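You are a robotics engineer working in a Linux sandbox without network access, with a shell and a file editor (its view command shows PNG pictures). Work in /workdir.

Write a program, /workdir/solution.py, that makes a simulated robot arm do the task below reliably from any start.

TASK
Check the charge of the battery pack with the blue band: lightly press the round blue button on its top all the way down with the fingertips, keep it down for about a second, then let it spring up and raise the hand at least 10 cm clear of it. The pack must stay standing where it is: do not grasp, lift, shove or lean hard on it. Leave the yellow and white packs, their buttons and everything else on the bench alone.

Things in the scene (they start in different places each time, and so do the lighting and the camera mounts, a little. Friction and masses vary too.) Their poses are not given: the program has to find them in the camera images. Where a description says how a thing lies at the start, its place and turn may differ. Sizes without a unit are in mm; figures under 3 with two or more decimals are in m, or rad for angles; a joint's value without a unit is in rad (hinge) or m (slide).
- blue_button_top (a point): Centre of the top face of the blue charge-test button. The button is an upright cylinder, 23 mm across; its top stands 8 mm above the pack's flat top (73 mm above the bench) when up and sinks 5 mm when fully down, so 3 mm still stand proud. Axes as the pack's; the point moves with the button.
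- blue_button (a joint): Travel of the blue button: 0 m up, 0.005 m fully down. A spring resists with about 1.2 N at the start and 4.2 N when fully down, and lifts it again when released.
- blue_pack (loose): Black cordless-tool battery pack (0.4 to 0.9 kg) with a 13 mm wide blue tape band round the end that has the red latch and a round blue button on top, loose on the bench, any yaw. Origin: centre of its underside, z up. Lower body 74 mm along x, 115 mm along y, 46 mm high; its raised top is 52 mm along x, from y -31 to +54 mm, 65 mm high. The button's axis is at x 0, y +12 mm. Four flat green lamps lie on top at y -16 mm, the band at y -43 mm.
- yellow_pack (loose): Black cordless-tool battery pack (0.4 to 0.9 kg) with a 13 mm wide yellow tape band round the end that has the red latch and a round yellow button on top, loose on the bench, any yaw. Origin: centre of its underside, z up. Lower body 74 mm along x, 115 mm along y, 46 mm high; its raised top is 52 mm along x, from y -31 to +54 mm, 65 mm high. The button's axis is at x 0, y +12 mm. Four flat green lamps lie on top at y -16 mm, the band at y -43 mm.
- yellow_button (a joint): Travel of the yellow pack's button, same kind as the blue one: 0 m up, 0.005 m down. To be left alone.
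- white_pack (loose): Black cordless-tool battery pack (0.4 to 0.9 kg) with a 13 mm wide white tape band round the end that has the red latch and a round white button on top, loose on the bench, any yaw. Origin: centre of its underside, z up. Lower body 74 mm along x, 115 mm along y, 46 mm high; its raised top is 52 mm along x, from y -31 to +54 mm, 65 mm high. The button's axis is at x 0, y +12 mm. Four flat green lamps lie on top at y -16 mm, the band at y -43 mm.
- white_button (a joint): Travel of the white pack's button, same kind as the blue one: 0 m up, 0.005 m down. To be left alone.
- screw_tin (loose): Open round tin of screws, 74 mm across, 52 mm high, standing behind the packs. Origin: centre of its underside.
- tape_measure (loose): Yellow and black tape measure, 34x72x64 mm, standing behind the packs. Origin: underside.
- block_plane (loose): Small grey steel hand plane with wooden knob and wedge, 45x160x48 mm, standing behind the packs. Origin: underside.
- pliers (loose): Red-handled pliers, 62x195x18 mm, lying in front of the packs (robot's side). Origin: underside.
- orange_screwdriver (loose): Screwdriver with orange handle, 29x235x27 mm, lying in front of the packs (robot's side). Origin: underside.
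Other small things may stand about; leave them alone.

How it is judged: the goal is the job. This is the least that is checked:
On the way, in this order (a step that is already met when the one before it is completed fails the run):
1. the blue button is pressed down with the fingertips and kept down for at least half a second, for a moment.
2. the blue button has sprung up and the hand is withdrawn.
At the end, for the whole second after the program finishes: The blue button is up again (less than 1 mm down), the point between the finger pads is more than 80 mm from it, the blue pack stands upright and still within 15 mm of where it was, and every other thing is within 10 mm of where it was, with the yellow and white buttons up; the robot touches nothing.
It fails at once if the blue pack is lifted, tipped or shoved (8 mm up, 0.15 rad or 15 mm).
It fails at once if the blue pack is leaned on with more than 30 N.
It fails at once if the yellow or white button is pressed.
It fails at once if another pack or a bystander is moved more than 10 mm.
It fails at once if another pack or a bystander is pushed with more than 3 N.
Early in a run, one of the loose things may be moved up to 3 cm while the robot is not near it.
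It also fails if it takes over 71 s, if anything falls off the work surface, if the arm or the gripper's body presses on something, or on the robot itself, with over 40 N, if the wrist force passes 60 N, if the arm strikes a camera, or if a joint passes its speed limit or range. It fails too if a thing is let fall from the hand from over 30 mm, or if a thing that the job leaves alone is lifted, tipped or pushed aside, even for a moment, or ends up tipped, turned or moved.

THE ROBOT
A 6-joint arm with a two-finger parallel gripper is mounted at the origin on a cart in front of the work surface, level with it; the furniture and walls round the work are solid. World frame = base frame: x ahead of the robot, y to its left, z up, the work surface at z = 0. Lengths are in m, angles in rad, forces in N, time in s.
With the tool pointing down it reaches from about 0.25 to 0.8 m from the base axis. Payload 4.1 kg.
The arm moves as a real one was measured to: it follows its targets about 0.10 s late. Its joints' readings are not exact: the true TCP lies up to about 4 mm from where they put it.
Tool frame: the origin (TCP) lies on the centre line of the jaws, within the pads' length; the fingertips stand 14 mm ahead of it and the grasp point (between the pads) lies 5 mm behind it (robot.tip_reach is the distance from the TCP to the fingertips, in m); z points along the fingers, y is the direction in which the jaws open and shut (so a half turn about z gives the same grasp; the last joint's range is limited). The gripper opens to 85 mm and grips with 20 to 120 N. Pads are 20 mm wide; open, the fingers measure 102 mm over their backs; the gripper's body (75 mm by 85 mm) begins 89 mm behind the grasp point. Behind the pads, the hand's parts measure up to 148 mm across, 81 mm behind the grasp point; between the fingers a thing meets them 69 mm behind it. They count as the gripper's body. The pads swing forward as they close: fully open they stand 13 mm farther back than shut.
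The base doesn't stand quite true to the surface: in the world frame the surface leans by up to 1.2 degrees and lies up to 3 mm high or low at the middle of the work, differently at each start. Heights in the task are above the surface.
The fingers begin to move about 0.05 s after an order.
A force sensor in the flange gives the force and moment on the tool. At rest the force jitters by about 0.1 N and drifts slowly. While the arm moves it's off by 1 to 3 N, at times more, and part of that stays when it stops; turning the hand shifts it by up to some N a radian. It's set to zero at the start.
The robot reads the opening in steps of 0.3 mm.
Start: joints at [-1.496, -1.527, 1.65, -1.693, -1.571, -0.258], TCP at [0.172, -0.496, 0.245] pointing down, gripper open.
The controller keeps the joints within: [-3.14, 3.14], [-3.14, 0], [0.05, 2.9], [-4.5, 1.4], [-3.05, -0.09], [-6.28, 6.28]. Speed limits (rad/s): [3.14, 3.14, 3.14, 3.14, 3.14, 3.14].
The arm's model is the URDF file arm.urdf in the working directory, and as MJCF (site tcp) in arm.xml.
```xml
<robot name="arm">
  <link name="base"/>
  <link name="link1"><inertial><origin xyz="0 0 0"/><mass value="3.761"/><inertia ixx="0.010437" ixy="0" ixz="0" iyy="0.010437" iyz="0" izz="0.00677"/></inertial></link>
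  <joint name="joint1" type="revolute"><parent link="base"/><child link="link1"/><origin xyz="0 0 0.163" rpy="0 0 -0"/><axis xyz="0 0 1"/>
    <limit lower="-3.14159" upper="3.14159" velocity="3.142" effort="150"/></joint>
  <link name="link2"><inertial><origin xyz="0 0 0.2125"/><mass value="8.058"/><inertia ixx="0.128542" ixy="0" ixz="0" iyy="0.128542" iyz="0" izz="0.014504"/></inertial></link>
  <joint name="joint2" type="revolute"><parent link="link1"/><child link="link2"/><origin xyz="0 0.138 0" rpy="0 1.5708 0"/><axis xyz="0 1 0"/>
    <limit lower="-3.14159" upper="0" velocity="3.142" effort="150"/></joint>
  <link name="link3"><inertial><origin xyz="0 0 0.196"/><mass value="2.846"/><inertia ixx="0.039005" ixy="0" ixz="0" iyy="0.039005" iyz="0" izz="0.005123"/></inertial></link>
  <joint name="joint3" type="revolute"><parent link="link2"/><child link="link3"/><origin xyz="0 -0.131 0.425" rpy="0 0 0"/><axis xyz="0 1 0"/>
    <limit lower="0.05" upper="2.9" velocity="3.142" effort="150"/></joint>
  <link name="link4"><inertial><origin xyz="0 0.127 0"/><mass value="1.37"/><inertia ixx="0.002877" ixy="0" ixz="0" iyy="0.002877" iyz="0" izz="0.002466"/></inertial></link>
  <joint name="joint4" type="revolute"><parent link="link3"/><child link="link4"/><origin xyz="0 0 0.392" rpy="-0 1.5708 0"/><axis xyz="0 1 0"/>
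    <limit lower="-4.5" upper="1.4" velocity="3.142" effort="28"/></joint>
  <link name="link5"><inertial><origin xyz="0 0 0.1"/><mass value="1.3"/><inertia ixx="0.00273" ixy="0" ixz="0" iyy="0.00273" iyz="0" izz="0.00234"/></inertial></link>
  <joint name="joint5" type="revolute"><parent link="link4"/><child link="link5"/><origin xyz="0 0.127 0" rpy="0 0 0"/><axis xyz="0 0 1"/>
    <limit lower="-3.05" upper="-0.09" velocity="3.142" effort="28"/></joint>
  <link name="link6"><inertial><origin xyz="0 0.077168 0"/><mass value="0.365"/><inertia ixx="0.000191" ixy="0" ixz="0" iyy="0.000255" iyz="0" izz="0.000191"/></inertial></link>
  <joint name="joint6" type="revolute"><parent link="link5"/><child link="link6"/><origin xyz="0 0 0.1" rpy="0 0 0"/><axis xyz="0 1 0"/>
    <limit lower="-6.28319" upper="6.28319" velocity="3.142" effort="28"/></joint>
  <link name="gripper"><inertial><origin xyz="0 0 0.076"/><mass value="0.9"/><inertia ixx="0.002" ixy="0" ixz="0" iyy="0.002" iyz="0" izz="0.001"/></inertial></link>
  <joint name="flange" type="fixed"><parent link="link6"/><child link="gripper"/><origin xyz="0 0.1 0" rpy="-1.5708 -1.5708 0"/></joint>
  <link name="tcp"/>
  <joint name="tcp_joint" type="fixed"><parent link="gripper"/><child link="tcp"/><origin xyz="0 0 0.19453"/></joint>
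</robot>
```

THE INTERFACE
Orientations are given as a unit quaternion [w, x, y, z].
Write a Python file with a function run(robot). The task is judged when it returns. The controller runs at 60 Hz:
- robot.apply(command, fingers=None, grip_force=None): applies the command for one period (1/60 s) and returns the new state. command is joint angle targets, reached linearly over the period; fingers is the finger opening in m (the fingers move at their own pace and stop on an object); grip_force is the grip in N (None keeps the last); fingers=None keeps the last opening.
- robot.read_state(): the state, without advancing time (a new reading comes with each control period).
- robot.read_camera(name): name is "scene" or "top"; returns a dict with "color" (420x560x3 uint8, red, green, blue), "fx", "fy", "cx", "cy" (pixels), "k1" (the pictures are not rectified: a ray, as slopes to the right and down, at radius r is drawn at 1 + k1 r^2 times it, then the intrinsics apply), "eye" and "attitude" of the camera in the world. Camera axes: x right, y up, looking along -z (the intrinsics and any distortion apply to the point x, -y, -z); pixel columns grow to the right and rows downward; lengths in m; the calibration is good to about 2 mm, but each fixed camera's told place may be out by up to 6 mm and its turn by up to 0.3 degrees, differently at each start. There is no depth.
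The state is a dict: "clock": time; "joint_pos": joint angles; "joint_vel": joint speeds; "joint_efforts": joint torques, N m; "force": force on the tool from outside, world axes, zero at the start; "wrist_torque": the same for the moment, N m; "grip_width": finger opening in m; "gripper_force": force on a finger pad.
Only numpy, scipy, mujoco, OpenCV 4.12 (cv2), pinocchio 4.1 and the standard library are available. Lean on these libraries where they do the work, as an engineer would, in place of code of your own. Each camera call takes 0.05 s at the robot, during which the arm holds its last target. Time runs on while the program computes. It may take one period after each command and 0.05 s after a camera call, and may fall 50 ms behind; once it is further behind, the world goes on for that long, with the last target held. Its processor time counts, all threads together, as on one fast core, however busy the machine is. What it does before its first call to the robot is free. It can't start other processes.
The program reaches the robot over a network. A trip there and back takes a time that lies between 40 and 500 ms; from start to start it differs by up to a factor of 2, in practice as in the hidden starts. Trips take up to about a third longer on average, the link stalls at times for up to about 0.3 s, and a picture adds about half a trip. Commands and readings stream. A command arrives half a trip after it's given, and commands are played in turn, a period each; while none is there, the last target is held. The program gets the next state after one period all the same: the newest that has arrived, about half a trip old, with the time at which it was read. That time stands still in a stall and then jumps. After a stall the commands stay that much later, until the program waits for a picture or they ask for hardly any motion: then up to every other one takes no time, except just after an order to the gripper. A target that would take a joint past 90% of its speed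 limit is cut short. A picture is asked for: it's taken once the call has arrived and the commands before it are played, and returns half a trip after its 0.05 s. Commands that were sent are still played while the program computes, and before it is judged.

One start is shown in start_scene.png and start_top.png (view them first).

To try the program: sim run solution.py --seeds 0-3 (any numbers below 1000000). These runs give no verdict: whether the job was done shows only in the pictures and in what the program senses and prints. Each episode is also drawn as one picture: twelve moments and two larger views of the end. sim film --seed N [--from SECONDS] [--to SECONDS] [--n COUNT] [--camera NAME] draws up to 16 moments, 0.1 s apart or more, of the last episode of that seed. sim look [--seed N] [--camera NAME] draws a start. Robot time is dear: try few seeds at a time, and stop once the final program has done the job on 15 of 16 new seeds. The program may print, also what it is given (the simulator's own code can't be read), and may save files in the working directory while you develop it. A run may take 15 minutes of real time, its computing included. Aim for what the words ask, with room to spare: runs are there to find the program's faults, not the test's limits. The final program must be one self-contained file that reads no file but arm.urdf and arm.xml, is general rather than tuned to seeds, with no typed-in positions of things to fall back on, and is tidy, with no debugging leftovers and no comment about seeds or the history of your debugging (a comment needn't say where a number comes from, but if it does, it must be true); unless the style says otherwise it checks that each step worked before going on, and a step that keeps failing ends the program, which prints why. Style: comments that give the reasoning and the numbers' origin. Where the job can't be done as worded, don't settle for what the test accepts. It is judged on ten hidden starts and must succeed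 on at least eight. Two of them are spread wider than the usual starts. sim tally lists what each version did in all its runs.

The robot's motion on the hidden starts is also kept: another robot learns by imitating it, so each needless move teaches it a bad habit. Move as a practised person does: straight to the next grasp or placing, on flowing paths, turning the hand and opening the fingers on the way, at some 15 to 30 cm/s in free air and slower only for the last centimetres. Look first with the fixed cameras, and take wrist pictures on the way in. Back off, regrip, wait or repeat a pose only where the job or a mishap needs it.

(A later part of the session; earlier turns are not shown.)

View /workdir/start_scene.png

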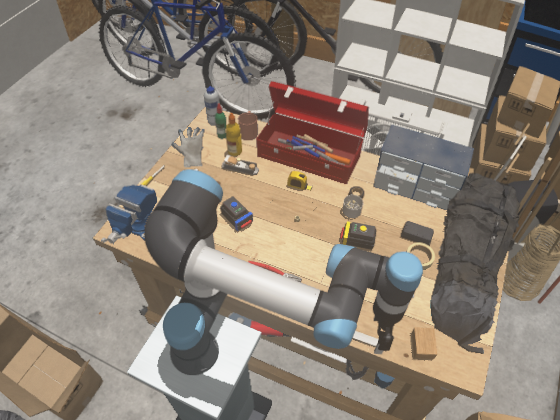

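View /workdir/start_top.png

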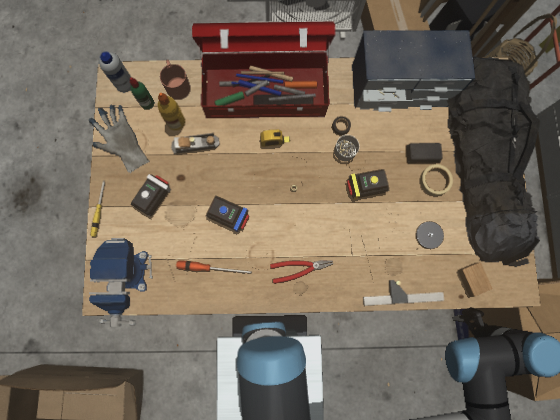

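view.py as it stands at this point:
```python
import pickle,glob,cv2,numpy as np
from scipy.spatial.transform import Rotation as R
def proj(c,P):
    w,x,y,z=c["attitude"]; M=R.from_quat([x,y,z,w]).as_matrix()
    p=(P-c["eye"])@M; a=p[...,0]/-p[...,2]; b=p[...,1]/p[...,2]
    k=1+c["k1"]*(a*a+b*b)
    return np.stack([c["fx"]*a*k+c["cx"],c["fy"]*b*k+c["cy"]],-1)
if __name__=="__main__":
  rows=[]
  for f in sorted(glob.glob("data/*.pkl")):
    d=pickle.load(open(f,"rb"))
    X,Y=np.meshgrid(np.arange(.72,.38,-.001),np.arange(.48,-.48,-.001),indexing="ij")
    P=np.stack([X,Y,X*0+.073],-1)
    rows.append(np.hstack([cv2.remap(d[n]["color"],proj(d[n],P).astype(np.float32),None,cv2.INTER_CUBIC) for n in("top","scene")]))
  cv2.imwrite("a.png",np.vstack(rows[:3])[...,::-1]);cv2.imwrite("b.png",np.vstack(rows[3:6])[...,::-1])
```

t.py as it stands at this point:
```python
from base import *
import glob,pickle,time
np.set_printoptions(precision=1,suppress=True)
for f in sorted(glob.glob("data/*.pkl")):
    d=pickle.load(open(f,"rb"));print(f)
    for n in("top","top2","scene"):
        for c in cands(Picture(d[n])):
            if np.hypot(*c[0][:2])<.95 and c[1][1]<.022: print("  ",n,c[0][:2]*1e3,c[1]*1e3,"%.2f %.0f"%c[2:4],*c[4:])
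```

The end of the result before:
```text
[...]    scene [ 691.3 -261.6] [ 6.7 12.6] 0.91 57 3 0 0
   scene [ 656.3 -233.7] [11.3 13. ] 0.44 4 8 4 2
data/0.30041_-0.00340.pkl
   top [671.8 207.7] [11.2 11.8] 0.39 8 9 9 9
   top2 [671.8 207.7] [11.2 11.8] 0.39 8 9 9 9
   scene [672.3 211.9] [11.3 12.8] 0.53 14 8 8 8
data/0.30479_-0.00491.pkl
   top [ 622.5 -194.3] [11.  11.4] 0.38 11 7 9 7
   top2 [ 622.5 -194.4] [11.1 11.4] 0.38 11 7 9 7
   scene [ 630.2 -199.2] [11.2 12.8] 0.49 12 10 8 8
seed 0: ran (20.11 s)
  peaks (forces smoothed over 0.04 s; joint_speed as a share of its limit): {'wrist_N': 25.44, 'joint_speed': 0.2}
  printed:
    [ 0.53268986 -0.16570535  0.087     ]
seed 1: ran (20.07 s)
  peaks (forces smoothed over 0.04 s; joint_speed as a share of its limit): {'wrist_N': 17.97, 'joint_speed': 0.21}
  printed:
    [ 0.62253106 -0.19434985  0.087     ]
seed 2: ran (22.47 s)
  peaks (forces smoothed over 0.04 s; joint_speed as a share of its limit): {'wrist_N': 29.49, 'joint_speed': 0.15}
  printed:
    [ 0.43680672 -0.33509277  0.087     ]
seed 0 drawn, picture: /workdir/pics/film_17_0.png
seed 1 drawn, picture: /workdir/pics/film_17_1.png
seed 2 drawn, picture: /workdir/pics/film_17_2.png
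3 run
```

```bash
cd /workdir; cat > pl.py <<'E'
import glob,pickle,numpy as np,cv2,sys
def plot(xs,ys,xl,yl,xt,yt,title,W=620,H=330):
    im=np.full((H,W,3),255,np.uint8)
    fx=lambda x:40+(np.asarray(x)-xl[0])/(xl[1]-xl[0])*(W-50); fy=lambda y:H-20-(np.asarray(y)-yl[0])/(yl[1]-yl[0])*(H-30)
    for x in np.arange(np.ceil(xl[0]/xt)*xt,xl[1],xt): cv2.line(im,(int(fx(x)),0),(int(fx(x)),H-20),(225,)*3);cv2.putText(im,"%g"%x,(int(fx(x))-6,H-5),0,.35,(0,0,0))
    for y in np.arange(np.ceil(yl[0]/yt)*yt,yl[1],yt): cv2.line(im,(40,int(fy(y))),(W,int(fy(y))),(225,)*3);cv2.putText(im,"%g"%y,(2,int(fy(y))+3),0,.35,(0,0,0))
    for x,y,c in zip(xs,ys,[(200,0,0),(0,0,220),(0,150,0)]): cv2.polylines(im,[np.c_[fx(x),fy(y)].astype(np.int32)],False,c)
    cv2.putText(im,title,(60,15),0,.45,(0,0,0));return im
if __name__=="__main__":
  rows=[];ims=[]
  for f in sorted(glob.glob("logs/p*.pkl")):
    L,sh=pickle.load(open(f,"rb"));t=L[:,0]
    rows.append(np.hstack([plot([t]*3,[L[:,9],L[:,7],L[:,8]],(0,t[-1]),(-4,30),1,2,"F"),plot([t,t],[L[:,6]*1e3,L[:,3]*1e3],(5,t[-1]),(72,102),1,2,"z"),plot([L[:,6]*1e3],[L[:,9]],(74,100),(-4,30),1,2,"F-z")]))
    ims.append(np.hstack([s[1]["color"] for s in sh[2:]]))
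  cv2.imwrite("a.png",np.vstack(rows));cv2.imwrite("b.png",np.vstack(ims)[...,::-1])
E
python3 pl.py
```

View /workdir/a.png

View /workdir/b.png

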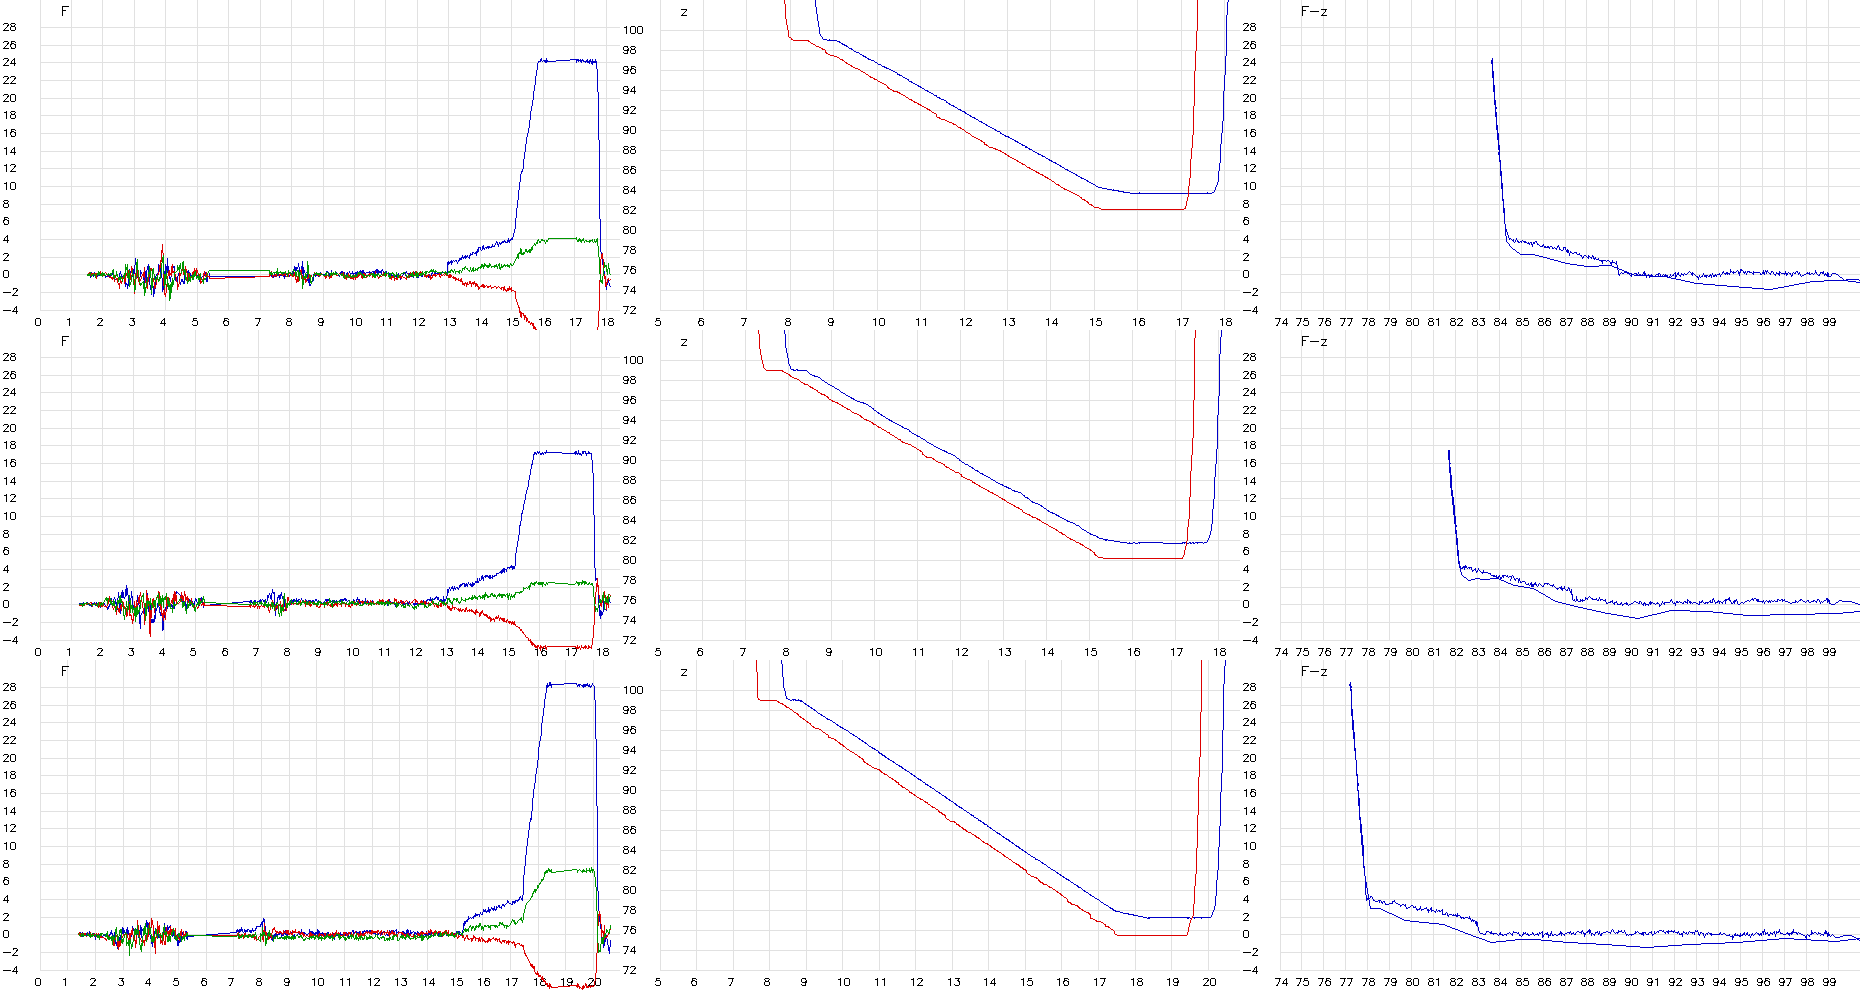

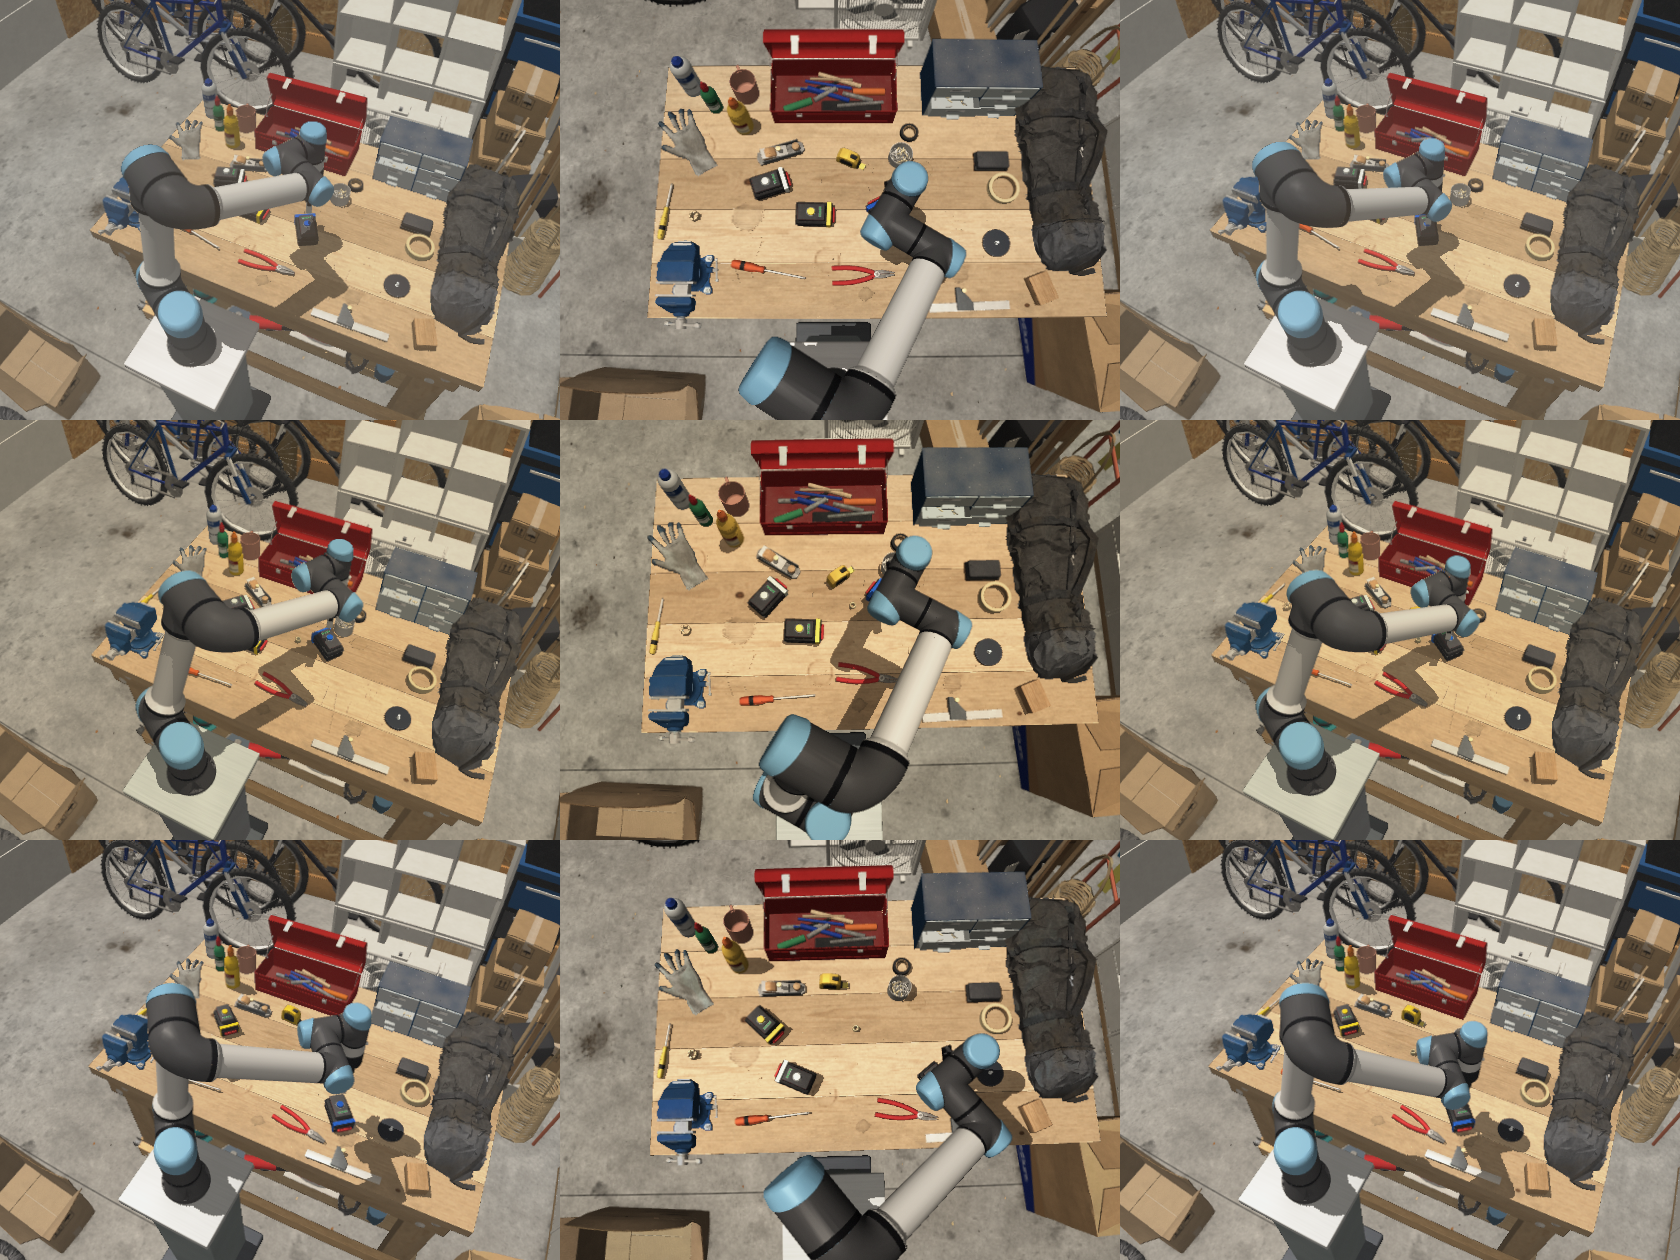

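```bash
cd /workdir; cat > solution.py <<'E'
"""Press the blue pack's charge-test button for a second, lightly, and withdraw.

1. Find the button with the fixed cameras.
2. Go towards it, shutting the fingers on the way. The pack may have been moved
   meanwhile, so look once more from the last place where the arm leaves it in view.
3. Feel for the button's top and go a computed depth beyond it. Stopping on force
   would be too late: the end stop is stiff and the readings are old.
4. Hold, then rise straight up.

The button is round, so the hand keeps the downward attitude it starts with.
Units are m, s and N.
"""
import cv2
import mujoco
import numpy as np
from scipy.spatial.transform import Rotation

DT = 1 / 60
UP = np.array([0.0, 0.0, 1.0])

# The pack, from the task's description. Rings are (radius round the button, height).
BUTTON_TOP = 0.073
BUTTON_MID = 0.069            # a cylinder's outline is centred at half its exposed height
TRAVEL = 0.005
SPRING_START, SPRING_END = 1.2, 4.2
CASE_RING = (0.021, 0.065)    # black top, between the button and the edge 26 mm away
LAMP_RING = (0.028, 0.065)
BAND_RING = (0.055, 0.046)

# Looking.
REACH = (0.25, 0.85)          # the stated reach, with some slack at the far end
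SEARCH_RADIUS = 0.045         # a 30 mm move of the pack plus the cameras' disagreement
CAMERAS_AGREE = 0.012         # they were measured to differ by up to 9 mm on one button
SCENE_WEIGHT = 0.4            # under half: a height error shifts the slanted view more
SIGHT_MARGIN = 0.025          # sight line to arm: about twice the button's radius

# Moving.
CRUISE = 0.28                 # within the 15 to 30 cm/s asked for in free air
ACCELERATION = 0.5            # m/s^2 on average: about half a second to cruising speed
HOVER = 0.08                  # high enough for the scene camera to see under the wrist
CLEAR = 0.125                 # the 10 cm asked for, with room to spare

# Pressing.
HEIGHT_DOUBT = 0.013          # bench height 3 mm, its lean 6 mm at 0.3 m, TCP error 4 mm
BLIND_LEAD = 0.0048           # under the travel, so an unreported touch only loads the spring
CREEP_LEAD = 0.0038           # usual lead of target over reading; the rest is for link jitter
CREEP_MAX = 0.012             # the force reading worsens with speed
PRESS_FORCE = 7.0             # surely past the spring's 4.2 N, far below the 30 N limit
BOTTOMED = 5.2                # a newton more than the spring alone can give
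TOO_HARD = 15.0               # half the limit
STOP_GIVE = 0.03e-3           # m/N, measured: yield of the end stop and the fingers
ARM_GIVE = 0.22e-3            # m/N per m^2 of reach, measured: yield of the joints
HOLD = 1.1                    # "about a second", erring on the long side
ATTEMPTS = 3


class Failure(Exception):
    """A step did not work; the message says why."""


class Picture:
    """One camera picture with its calibration."""

    def __init__(self, shot):
        self.rgb = shot["color"].astype(np.float32)
        self.eye = np.asarray(shot["eye"], float)
        # OpenCV's camera has y down and z ahead, hence the two flipped axes.
        self.axes = Rotation.from_quat(np.roll(shot["attitude"], -1)).as_matrix() * [1, -1, -1]
        self.lens = (np.array([[shot["fx"], 0, shot["cx"]], [0, shot["fy"], shot["cy"]], [0, 0, 1]]),
                     np.array([shot["k1"], 0, 0, 0]))

    def on_plane(self, pixels, height):
        """World points where the pixels' rays meet the given height."""
        slopes = cv2.undistortPoints(pixels.astype(float)[:, None], *self.lens)[:, 0]
        rays = np.c_[slopes, np.ones(len(slopes))] @ self.axes.T
        return self.eye + rays * (height - self.eye[2]) / rays[:, 2:]

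    def ring(self, centre, radius, height):
        """Colours along a level circle in the world."""
        angles = np.linspace(0, 2 * np.pi, 48, endpoint=False)
        points = np.c_[centre[:2] + radius * np.c_[np.cos(angles), np.sin(angles)],
                       np.full(len(angles), height)]
        pixels, _ = cv2.projectPoints((points - self.eye) @ self.axes,
                                      np.zeros(3), np.zeros(3), *self.lens)
        return cv2.remap(self.rgb, pixels.astype(np.float32), None, cv2.INTER_LINEAR)[:, 0]

    def blue_discs(self):
        """Centres of the button-sized blue discs on dark ground within the arm's reach."""
        count, labels, stats, _ = cv2.connectedComponentsWithStats(is_blue(self.rgb).astype(np.uint8))
        for label in range(1, count):
            left, top, width, height, area = stats[label]
            if not 15 <= area <= 150:     # the button is some 6 to 8 pixels across
                continue
            rows, cols = np.nonzero(labels[top:top + height, left:left + width] == label)
            points = self.on_plane(np.c_[cols + left, rows + top], BUTTON_MID)
            centre = points.mean(axis=0)
            # An ellipse's half axes are twice its standard deviations. Both should be near
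            # 11.5 mm, which rules out the band and a half-hidden button.
            minor, major = 2 * np.sqrt(np.abs(np.linalg.eigvalsh(np.cov(points[:, :2].T))))
            if minor < 0.0085 or major > 0.016 or not REACH[0] < np.hypot(*centre[:2]) < REACH[1]:
                continue
            ground = np.median(self.ring(centre, *CASE_RING).max(axis=1))
            if ground < 0.85 * np.median(self.rgb[rows + top, cols + left, 2]):
                yield np.r_[centre[:2], BUTTON_TOP]

    def find_button(self):
        """The disc that has green lamps beside it and the blue band beyond them, or None."""
        def evidence(disc):
            red, green, blue = self.ring(disc, *LAMP_RING).T
            lamps = green > np.maximum(red, blue) + 8
            return np.sum(lamps & is_blue(self.ring(disc, *BAND_RING)))

        best = max(self.blue_discs(), key=evidence, default=None)
        # From above, about 8 of the ring's 48 directions cross both lamps and band.
        return best if best is not None and evidence(best) >= 3 else None

    def find_button_near(self, known):
        """The disc nearest to where the button was, or None. The band may be hidden."""
        def distance(disc):
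            return np.linalg.norm(disc - known)

        best = min(self.blue_discs(), key=distance, default=None)
        return best if best is not None and distance(best) < SEARCH_RADIUS else None


def is_blue(rgb):
    """Deep blue. Ratios hold in shadow too, and leave out the arm's pale blue caps."""
    red, green, blue = np.moveaxis(rgb, -1, 0)
    return (blue > red + 25) & (blue > 1.6 * red) & (blue > 1.3 * green)


def smoothstep(x):
    x = np.clip(x, 0, 1)
    return x * x * (3 - 2 * x)


class Arm:
    """Moves the fingertips' point with the hand pointing down and the fingers shut."""

    def __init__(self, robot):
        self.robot = robot
        self.model = mujoco.MjModel.from_xml_path("arm.xml")
        self.data = mujoco.MjData(self.model)
        self.state = robot.read_state()
        self.joints = np.array(self.state["joint_pos"])
        self.target, self.attitude = self.pose(self.joints)
        self.delay = 0.7      # from a command to its reading; measured anew on long moves

    def pose(self, joints):
        self.data.qpos[:] = joints
        mujoco.mj_kinematics(self.model, self.data)
        tcp = self.data.site("tcp")
        axes = tcp.xmat.reshape(3, 3).copy()
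        return tcp.xpos + self.robot.tip_reach * axes[:, 2], axes

    def tip(self):
        """The fingertips' place by the newest reading."""
        return self.pose(self.state["joint_pos"])[0]

    def solve(self, point):
        """Inverse kinematics by Newton steps, kept short to stay on the present branch."""
        joints, jacobian = self.joints.copy(), np.zeros((6, 6))
        low, high = self.model.jnt_range.T
        for _ in range(40):
            tip, axes = self.pose(joints)
            turn = cv2.Rodrigues(self.attitude @ axes.T)[0][:, 0]
            error = np.r_[point - tip, turn]
            if np.abs(error).max() < 1e-6 and np.all((low < joints) & (joints < high)):
                return joints
            mujoco.mj_comPos(self.model, self.data)
            mujoco.mj_jac(self.model, self.data, jacobian[:3], jacobian[3:], tip,
                          self.model.body("gripper").id)
            step = np.linalg.solve(jacobian, error)
            joints += step / max(1, np.abs(step).max() / 0.3)
        raise Failure(f"{point.round(3)} is out of reach")

    def sight_gap(self, joints, eye, point):
        """Room between the arm and the line from the eye to the point; negative if hidden."""
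        tip, _ = self.pose(joints)
        shoulder, elbow, wrist1, wrist2, wrist3 = self.data.xpos[2:7]
        upper_end = shoulder + self.model.body("link3").pos[2] * self.data.xmat[2, 2::3]
        # Capsules round the links. The model has no shapes: the radii are judged from pictures.
        starts, ends, radii = map(np.array, zip(
            (shoulder, upper_end, 0.07), (upper_end, elbow, 0.08),
            (elbow, 0.7 * elbow + 0.3 * wrist1, 0.065), (elbow, wrist1, 0.045),
            (1.2 * wrist1 - 0.2 * wrist2, wrist2, 0.05), (1.2 * wrist2 - 0.2 * wrist3, wrist3, 0.05),
            (wrist3 + 0.02 * UP, tip + 0.11 * UP, 0.055), (tip + 0.11 * UP, tip, 0.02)))
        sight = (eye - point) / np.linalg.norm(eye - point)
        spine = np.linspace(starts, ends, 20) - point
        return np.min(np.linalg.norm(np.cross(spine, sight), axis=2) - radii)

    def step(self, point):
        """Command one period; return the fingertips' height and the upward force as read."""
        self.joints, self.target = self.solve(point), point
        self.state = self.robot.apply(self.joints, fingers=0.0, grip_force=20)
        return self.tip()[2], self.state["force"][2]

    def glide(self, goal, corner=None, end_speed=0.0):
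        """Move smoothly to the goal, straight or rounding a corner; return the readings."""
        if corner is None:
            corner = (self.target + goal) / 2
        u = np.linspace(0, 1, 200)[:, None]
        curve = (1 - u) ** 2 * self.target + 2 * u * (1 - u) * corner + u ** 2 * goal
        arc = np.r_[0, np.cumsum(np.linalg.norm(np.diff(curve, axis=0), axis=1))]
        length = arc[-1]
        if length < 1e-4:
            return []
        # The speed is a hump with eased flanks, on top of the speed that is to remain.
        peak = min(CRUISE, np.sqrt(length * ACCELERATION))
        ramp = peak / ACCELERATION
        times = np.arange(DT, length / peak + ramp + DT, DT)
        remaining = np.cumsum(end_speed * smoothstep(times / ramp)) * DT
        hump = np.cumsum(smoothstep(times / ramp) * smoothstep((times[-1] - times) / ramp))
        covered = remaining + hump / hump[-1] * (length - remaining[-1])
        path = np.column_stack([np.interp(covered, arc, axis) for axis in curve.T])

        readings, lags = [], []
        for sent, point in enumerate(path):
            readings.append(self.step(point))
            reached = np.argmin(np.linalg.norm(path - self.tip(), axis=1))
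            if covered[reached] > 0.01 and reached < sent:
                lags.append((sent - reached) * DT)
        if len(lags) > 20:
            self.delay = float(np.median(lags))
        return readings


class Tracker:
    """Keeps the best estimate of the centre of the blue button's top."""

    def __init__(self, robot, arm):
        self.robot, self.arm = robot, arm
        self.eyes = {}
        for _ in range(ATTEMPTS):
            self.button = self.take("top").find_button()
            if self.button is not None:
                break
        else:
            raise Failure("the top camera shows no blue button with lamps and a blue band")
        # Each camera's own error, as far as the other one reveals it.
        self.offsets = {"top": np.zeros(3)}
        self.look("scene")

    def take(self, camera):
        picture = Picture(self.robot.read_camera(camera))
        self.eyes[camera] = picture.eye
        return picture

    def look(self, camera):
        """Update the estimate from a new picture; say whether it showed the button."""
        seen = self.take(camera).find_button_near(self.button)
        if seen is None:
            return False
        if camera in self.offsets:
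            self.button = seen - self.offsets[camera]
        elif np.linalg.norm(seen - self.button) < CAMERAS_AGREE:
            # The cameras err independently, so the truth tends to lie between them.
            correction = SCENE_WEIGHT * (seen - self.button)
            self.button = self.button + correction
            self.offsets = {"top": -correction, camera: seen - self.button}
        else:
            self.button = seen    # too far apart for camera error: the pack was moved
        return True

    def lookout(self, home, margin):
        """The last place on the way in from home where a camera sees the button, and that camera."""
        for place in np.linspace(self.button + HOVER * UP, home, 30):
            joints = self.arm.solve(place)
            for camera, eye in self.eyes.items():
                if self.arm.sight_gap(joints, eye, self.button) > margin:
                    return place, camera
        return home, "top"


def approach(arm, tracker, home):
    """Go as near as the cameras allow and confirm where the button is now."""
    for attempt in range(ATTEMPTS):
        # If the button is not seen, it has probably been moved behind the arm: leave more room.
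        place, camera = tracker.lookout(home, SIGHT_MARGIN + attempt * SEARCH_RADIUS)
        arm.glide(place)
        if tracker.look(camera):
            return
    raise Failure("the blue button is no longer to be seen")


def fit_touch(readings):
    """Fit the button's force curve to (height, force) readings.

    Returns the height of first touch (None while free air fits about as well) and the
    sensor's offset. Fitting the whole curve outvotes the noise that would trip a threshold.
    """
    heights, forces = np.array(readings).T
    tops = heights.min() + np.arange(0, TRAVEL + 0.001, 0.00005)    # the first means no touch
    depths = tops[:, None] - heights
    spring = SPRING_START + (SPRING_END - SPRING_START) * depths / TRAVEL
    misfit = forces - np.where(depths > 0, np.maximum(spring, (depths - TRAVEL) / STOP_GIVE), 0)
    costs = misfit.var(axis=1) * len(forces)
    best = np.argmin(costs)
    if costs[0] - costs[best] < 2.5 * SPRING_START ** 2:            # about three readings' worth
        return None, forces.mean()
    return tops[best], misfit[best].mean()


def press(arm, button):
    """Push the button to its end stop; return its top's height when up and the force offset."""
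    creep = min(CREEP_MAX, CREEP_LEAD / arm.delay)
    give = STOP_GIVE + ARM_GIVE * (button[:2] @ button[:2])
    highest = button[2] + HEIGHT_DOUBT
    arm.glide(button + HEIGHT_DOUBT * UP, corner=button + HOVER * UP, end_speed=creep)
    if arm.state["grip_width"] > 0.005:
        raise Failure("the fingers did not shut")

    readings, top, offset = [], None, arm.state["force"][2]
    depth, waited = TRAVEL + PRESS_FORCE * give, 0.0
    deadline = arm.state["clock"] + 12.0      # about twice the deepest search
    while arm.state["clock"] < deadline:
        if top is None:
            floor = min(arm.tip()[2], highest) - BLIND_LEAD
        else:
            floor = top - depth
        drop = np.clip(arm.target[2] - floor, 0, creep * DT)
        clock = arm.state["clock"]
        height, force = arm.step(arm.target - drop * UP)

        # Only fresh readings from the slow part count; fast motion disturbs the sensor.
        if arm.state["clock"] > clock and height < highest + 0.001:
            readings.append((height, force))
            top, offset = fit_touch(readings)
        if force - offset > TOO_HARD:
            raise Failure("the fingertips met something hard, not the button's spring")
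        if top is None:
            if height < button[2] - HEIGHT_DOUBT:
                raise Failure("no button was felt under the fingertips")
            continue
        if force - offset > BOTTOMED and top - height > TRAVEL:
            return top, offset

        # If the last target has had time to act and the stop is not felt, ask for 2 N more.
        waited = 0.0 if drop > 1e-6 else waited + DT
        if waited > arm.delay + 0.3:
            depth, waited = depth + 2.0 * give, 0.0
    raise Failure("the button did not reach its end stop")


def hold(arm, top, offset):
    """Keep the button down. The release takes one delay to act, which counts towards the time."""
    until = arm.state["clock"] + max(HOLD - arm.delay, 0.2)
    readings = []
    while arm.state["clock"] < until:
        readings.append(arm.step(arm.target))
    height, force = np.median(readings, axis=0)
    if force - offset < SPRING_END:
        raise Failure("the button did not stay down")
    print(f"Blue button held {1000 * (top - height):.1f} mm down with {force - offset:.1f} N.")


def withdraw(arm, top, offset):
    """Rise straight up; check that the button followed the fingertips and the hand is clear."""
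    readings = arm.glide(np.r_[arm.target[:2], top + CLEAR])
    deadline = arm.state["clock"] + 3.0       # several delays
    while arm.tip()[2] < top + CLEAR - 0.01:
        if arm.state["clock"] > deadline:
            raise Failure("the hand did not rise clear of the pack")
        readings.append(arm.step(arm.target))
    # A button that springs up keeps pushing on the rising fingertips; a stuck one does not.
    pushes = [force - offset for height, force in readings if 0.001 < top - height < TRAVEL - 0.0005]
    if pushes and max(pushes) < SPRING_START / 2:
        raise Failure("the button was not felt to spring up")
    print("Hand clear;", "the button sprang up." if pushes else "no reading came during the release.")


def check_charge(robot):
    arm = Arm(robot)
    home = arm.target
    tracker = Tracker(robot, arm)
    for _ in range(ATTEMPTS):
        approach(arm, tracker, home)
        try:
            top, offset = press(arm, tracker.button)
            hold(arm, top, offset)
        except Failure as failure:
            print(f"Press failed: {failure}.")
            arm.glide(tracker.button + HOVER * UP)
        else:
            withdraw(arm, top, offset)
            return
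    arm.glide(tracker.button + CLEAR * UP)
    raise Failure(f"the press failed {ATTEMPTS} times")


def run(robot):
    try:
        check_charge(robot)
    except Failure as failure:
        print(f"Stopped: {failure}.")
E
cat > tail.py <<'E'

import pickle,time
_run=run
class Spy:
    def __init__(s,r): s.r=r;s.tip_reach=r.tip_reach;s.log=[];s.shots=[];s.q=r.read_state()["joint_pos"];s.t=time.process_time()
    def read_state(s): return s.r.read_state()
    def read_camera(s,n):
        c=s.r.read_camera(n);s.shots.append((n,c,s.q,s.r.read_state()["clock"]));s.t=time.process_time();return c
    def apply(s,q,**k):
        dt=time.process_time()-s.t;s.q=q;st=s.r.apply(q,**k);s.log.append((q,st,dt));s.t=time.process_time();return st
def run(robot):
    s=Spy(robot);_run(s)
    pickle.dump((s.log,s.shots),open("logs/d%.5f.pkl"%s.shots[0][1]["eye"][0],"wb"));print("%.5f"%s.shots[0][1]["eye"][0],[(a[0],a[3]) for a in s.shots])
E
cat > an.py <<'E'
import sys,glob,pickle,os
from solution import *
from pl import plot
from view import proj
np.set_printoptions(precision=1,suppress=True)
class F:
    tip_reach=.014
    def read_state(s): return {"joint_pos":[-1.496, -1.527, 1.65, -1.693, -1.571, -0.258]}
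arm=Arm(F());rows=[]
for f in sorted(glob.glob("logs/d*.pkl"),key=os.path.getmtime)[-int(sys.argv[1]):]:
    log,sh=pickle.load(open(f,"rb"))
    t=np.array([l[1]["clock"] for l in log]);C=np.array([arm.pose(l[0])[0] for l in log]);M=np.array([arm.pose(l[1]["joint_pos"])[0] for l in log]);Fz=np.array([l[1]["force"][2] for l in log]);cpu=np.array([l[2] for l in log])
    b=Picture(sh[0][1]).find_button();dn=t[(M[:,2]<M[:,2].min()+.0003)]
    print(f,b*1e3,"down %.2f"%(dn[-1]-dn[0]),"zmin %.1f"%(M[:,2].min()*1e3),"cpu",np.sort(cpu)[-3:]*1e3,"aim",(C[-1]-b)[:2]*1e3)
    for n,c,q,tt in sh[1:]:
        s=Picture(c).find_button_near(b);print("    ",n,tt,None if s is None else (s-b)[:2]*1e3,"gap %.0f"%(1e3*arm.sight_gap(q,c["eye"],b)),"dist %.0f"%(1e3*np.linalg.norm(arm.pose(q)[0]-b)))
    u=proj(c,b);crop=cv2.resize(cv2.getRectSubPix(c["color"],(66,66),tuple(map(float,u.round()))),(330,330),interpolation=cv2.INTER_CUBIC)[...,::-1]
    k=np.arange(len(t))/60
    rows.append(np.hstack([plot([k[1:]],[np.linalg.norm(np.diff(C,axis=0),axis=1)*6000],(0,k[-1]),(-1,30),1,5,"cmd cm/s "+f,W=420),plot([t,t,t],[M[:,2]*1e3,C[:,2]*1e3,Fz+60],(t[-1]-8,t[-1]),(56,92),1,2,"z, F+60",W=520),plot([M[:,2]*1e3],[Fz],(60,92),(-3,10),2,1,"F-z",W=520),crop]))
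cv2.imwrite("a.png",np.vstack(rows[:4]))
if len(rows)>4: cv2.imwrite("b.png",np.vstack(rows[4:8]))
E
cat > t.py <<'E'
from solution import *
import glob,pickle
np.set_printoptions(precision=1,suppress=True)
for f in sorted(glob.glob("data/*.pkl")):
    d=pickle.load(open(f,"rb"));b=Picture(d["top"]).find_button();s=Picture(d["scene"]).find_button_near(b);print(b*1e3,None if s is None else (s-b)*1e3,len(list(Picture(d["top"]).blue_discs())))
for f in sorted(glob.glob("logs/p*.pkl")):
    _,sh=pickle.load(open(f,"rb"));b=Picture(sh[0][1]).find_button();print([(lambda s:None if s is None else (s-b)*1e3)(Picture(x[1]).find_button_near(b)) for x in sh[1:3]])
E
python3 t.py; cat solution.py tail.py > dev.py; sim run dev.py --seeds 2-5 && python3 an.py 4
```

View /workdir/a.png

```text
[ 515.5 -182.8   73. ] [ 4.5 -5.8  0. ] 1
[469.9 285.5  73. ] None 1
[543.4  27.5  73. ] [0.3 4.2 0. ] 1
[ 583.5 -310.1   73. ] [ 2.4 -0.6  0. ] 1
[ 436.8 -334.8   73. ] None 1
[508.8 324.   73. ] None 1
[ 598.6 -201.6   73. ] [-7.7 -0.9  0. ] 1
[ 551.1 -290.2   73. ] [-0.2  6.8  0. ] 1
[ 532.4 -165.7   73. ] [-5.9  1.2  0. ] 1
[562.3 344.   73. ] None 1
[ 540.6 -236.7   73. ] [6.8 1.8 0. ] 1
[ 659.1 -231.9   73. ] [-2.6 -1.5  0. ] 1
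[671.4 207.6  73. ] [0.5 3.7 0. ] 1
[ 622.3 -194.5   73. ] [ 7.7 -4.6  0. ] 1
[array([-5.9,  1.2,  0. ]), array([-7.1,  2. ,  0. ])]
[array([ 7.7, -4.6,  0. ]), array([ 7.7, -4.6,  0. ])]
[None, array([-9.4,  5.8,  0. ])]
seed 2: ran (13.22 s)
  peaks (forces smoothed over 0.04 s; joint_speed as a share of its limit): {'wrist_N': 12.79, 'joint_speed': 0.2}
  printed:
    Blue button held 5.3 mm down with 9.9 N.
    Hand clear; the button sprang up.
    0.26369 [('top', 0.5583), ('scene', 1.3833), ('top', 3.6583)]
seed 3: ran (12.37 s)
  peaks (forces smoothed over 0.04 s; joint_speed as a share of its limit): {'wrist_N': 8.5, 'joint_speed': 0.21}
  printed:
    Blue button held 5.2 mm down with 7.8 N.
    Hand clear; the button sprang up.
    0.25648 [('top', 0.4333), ('scene', 1.1333), ('scene', 4.675)]
seed 4: ran (14.61 s)
  peaks (forces smoothed over 0.04 s; joint_speed as a share of its limit): {'wrist_N': 9.39, 'joint_speed': 0.21}
  printed:
    Blue button held 5.2 mm down with 8.5 N.
    Hand clear; the button sprang up.
    0.30041 [('top', 0.6417), ('scene', 1.4917), ('top', 5.4583)]
seed 5: ran (12.12 s)
  peaks (forces smoothed over 0.04 s; joint_speed as a share of its limit): {'wrist_N': 9.96, 'joint_speed': 0.18}
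  printed:
    Blue button held 5.3 mm down with 9.0 N.
    Hand clear; the button sprang up.
    0.25941 [('top', 0.5167), ('scene', 1.15), ('scene', 4.05)]
seed 2 drawn, picture: /workdir/pics/film_21_2.png
seed 3 drawn, picture: /workdir/pics/film_21_3.png
seed 4 drawn, picture: /workdir/pics/film_21_4.png
seed 5 drawn, picture: /workdir/pics/film_21_5.png
4 run
logs/d0.25941.pkl [ 583.5 -310.1   73. ] down 1.26 zmin 63.4 cpu [0.5 2.4 3.7] aim [-0.6 -0.9]
     scene 1.15 [ 2.4 -0.6] gap -7 dist 479
     scene 4.05 [ 0.9 -1.2] gap 31 dist 80
logs/d0.25648.pkl [543.4  27.5  73. ] down 1.14 zmin 67.2 cpu [0.7 2.5 3.8] aim [-0.4  0.9]
     scene 1.1333 [0.3 4.2] gap 60 dist 661
     scene 4.675 [-0.3  3.4] gap 33 dist 80
logs/d0.30041.pkl [671.4 207.6  73. ] down 1.12 zmin 70.1 cpu [0.7 3.  3. ] aim [0.2 1.5]
     scene 1.4917 [0.5 3.7] gap 34 dist 878
     top 5.4583 [0. 0.] gap 43 dist 230
logs/d0.26369.pkl [ 436.8 -334.8   73. ] down 1.16 zmin 63.7 cpu [0.9 2.2 3.7] aim [-0.1 -0.2]
     scene 1.3833 None gap -45 dist 348
     top 3.6583 [-0.1 -0.2] gap 26 dist 124
```

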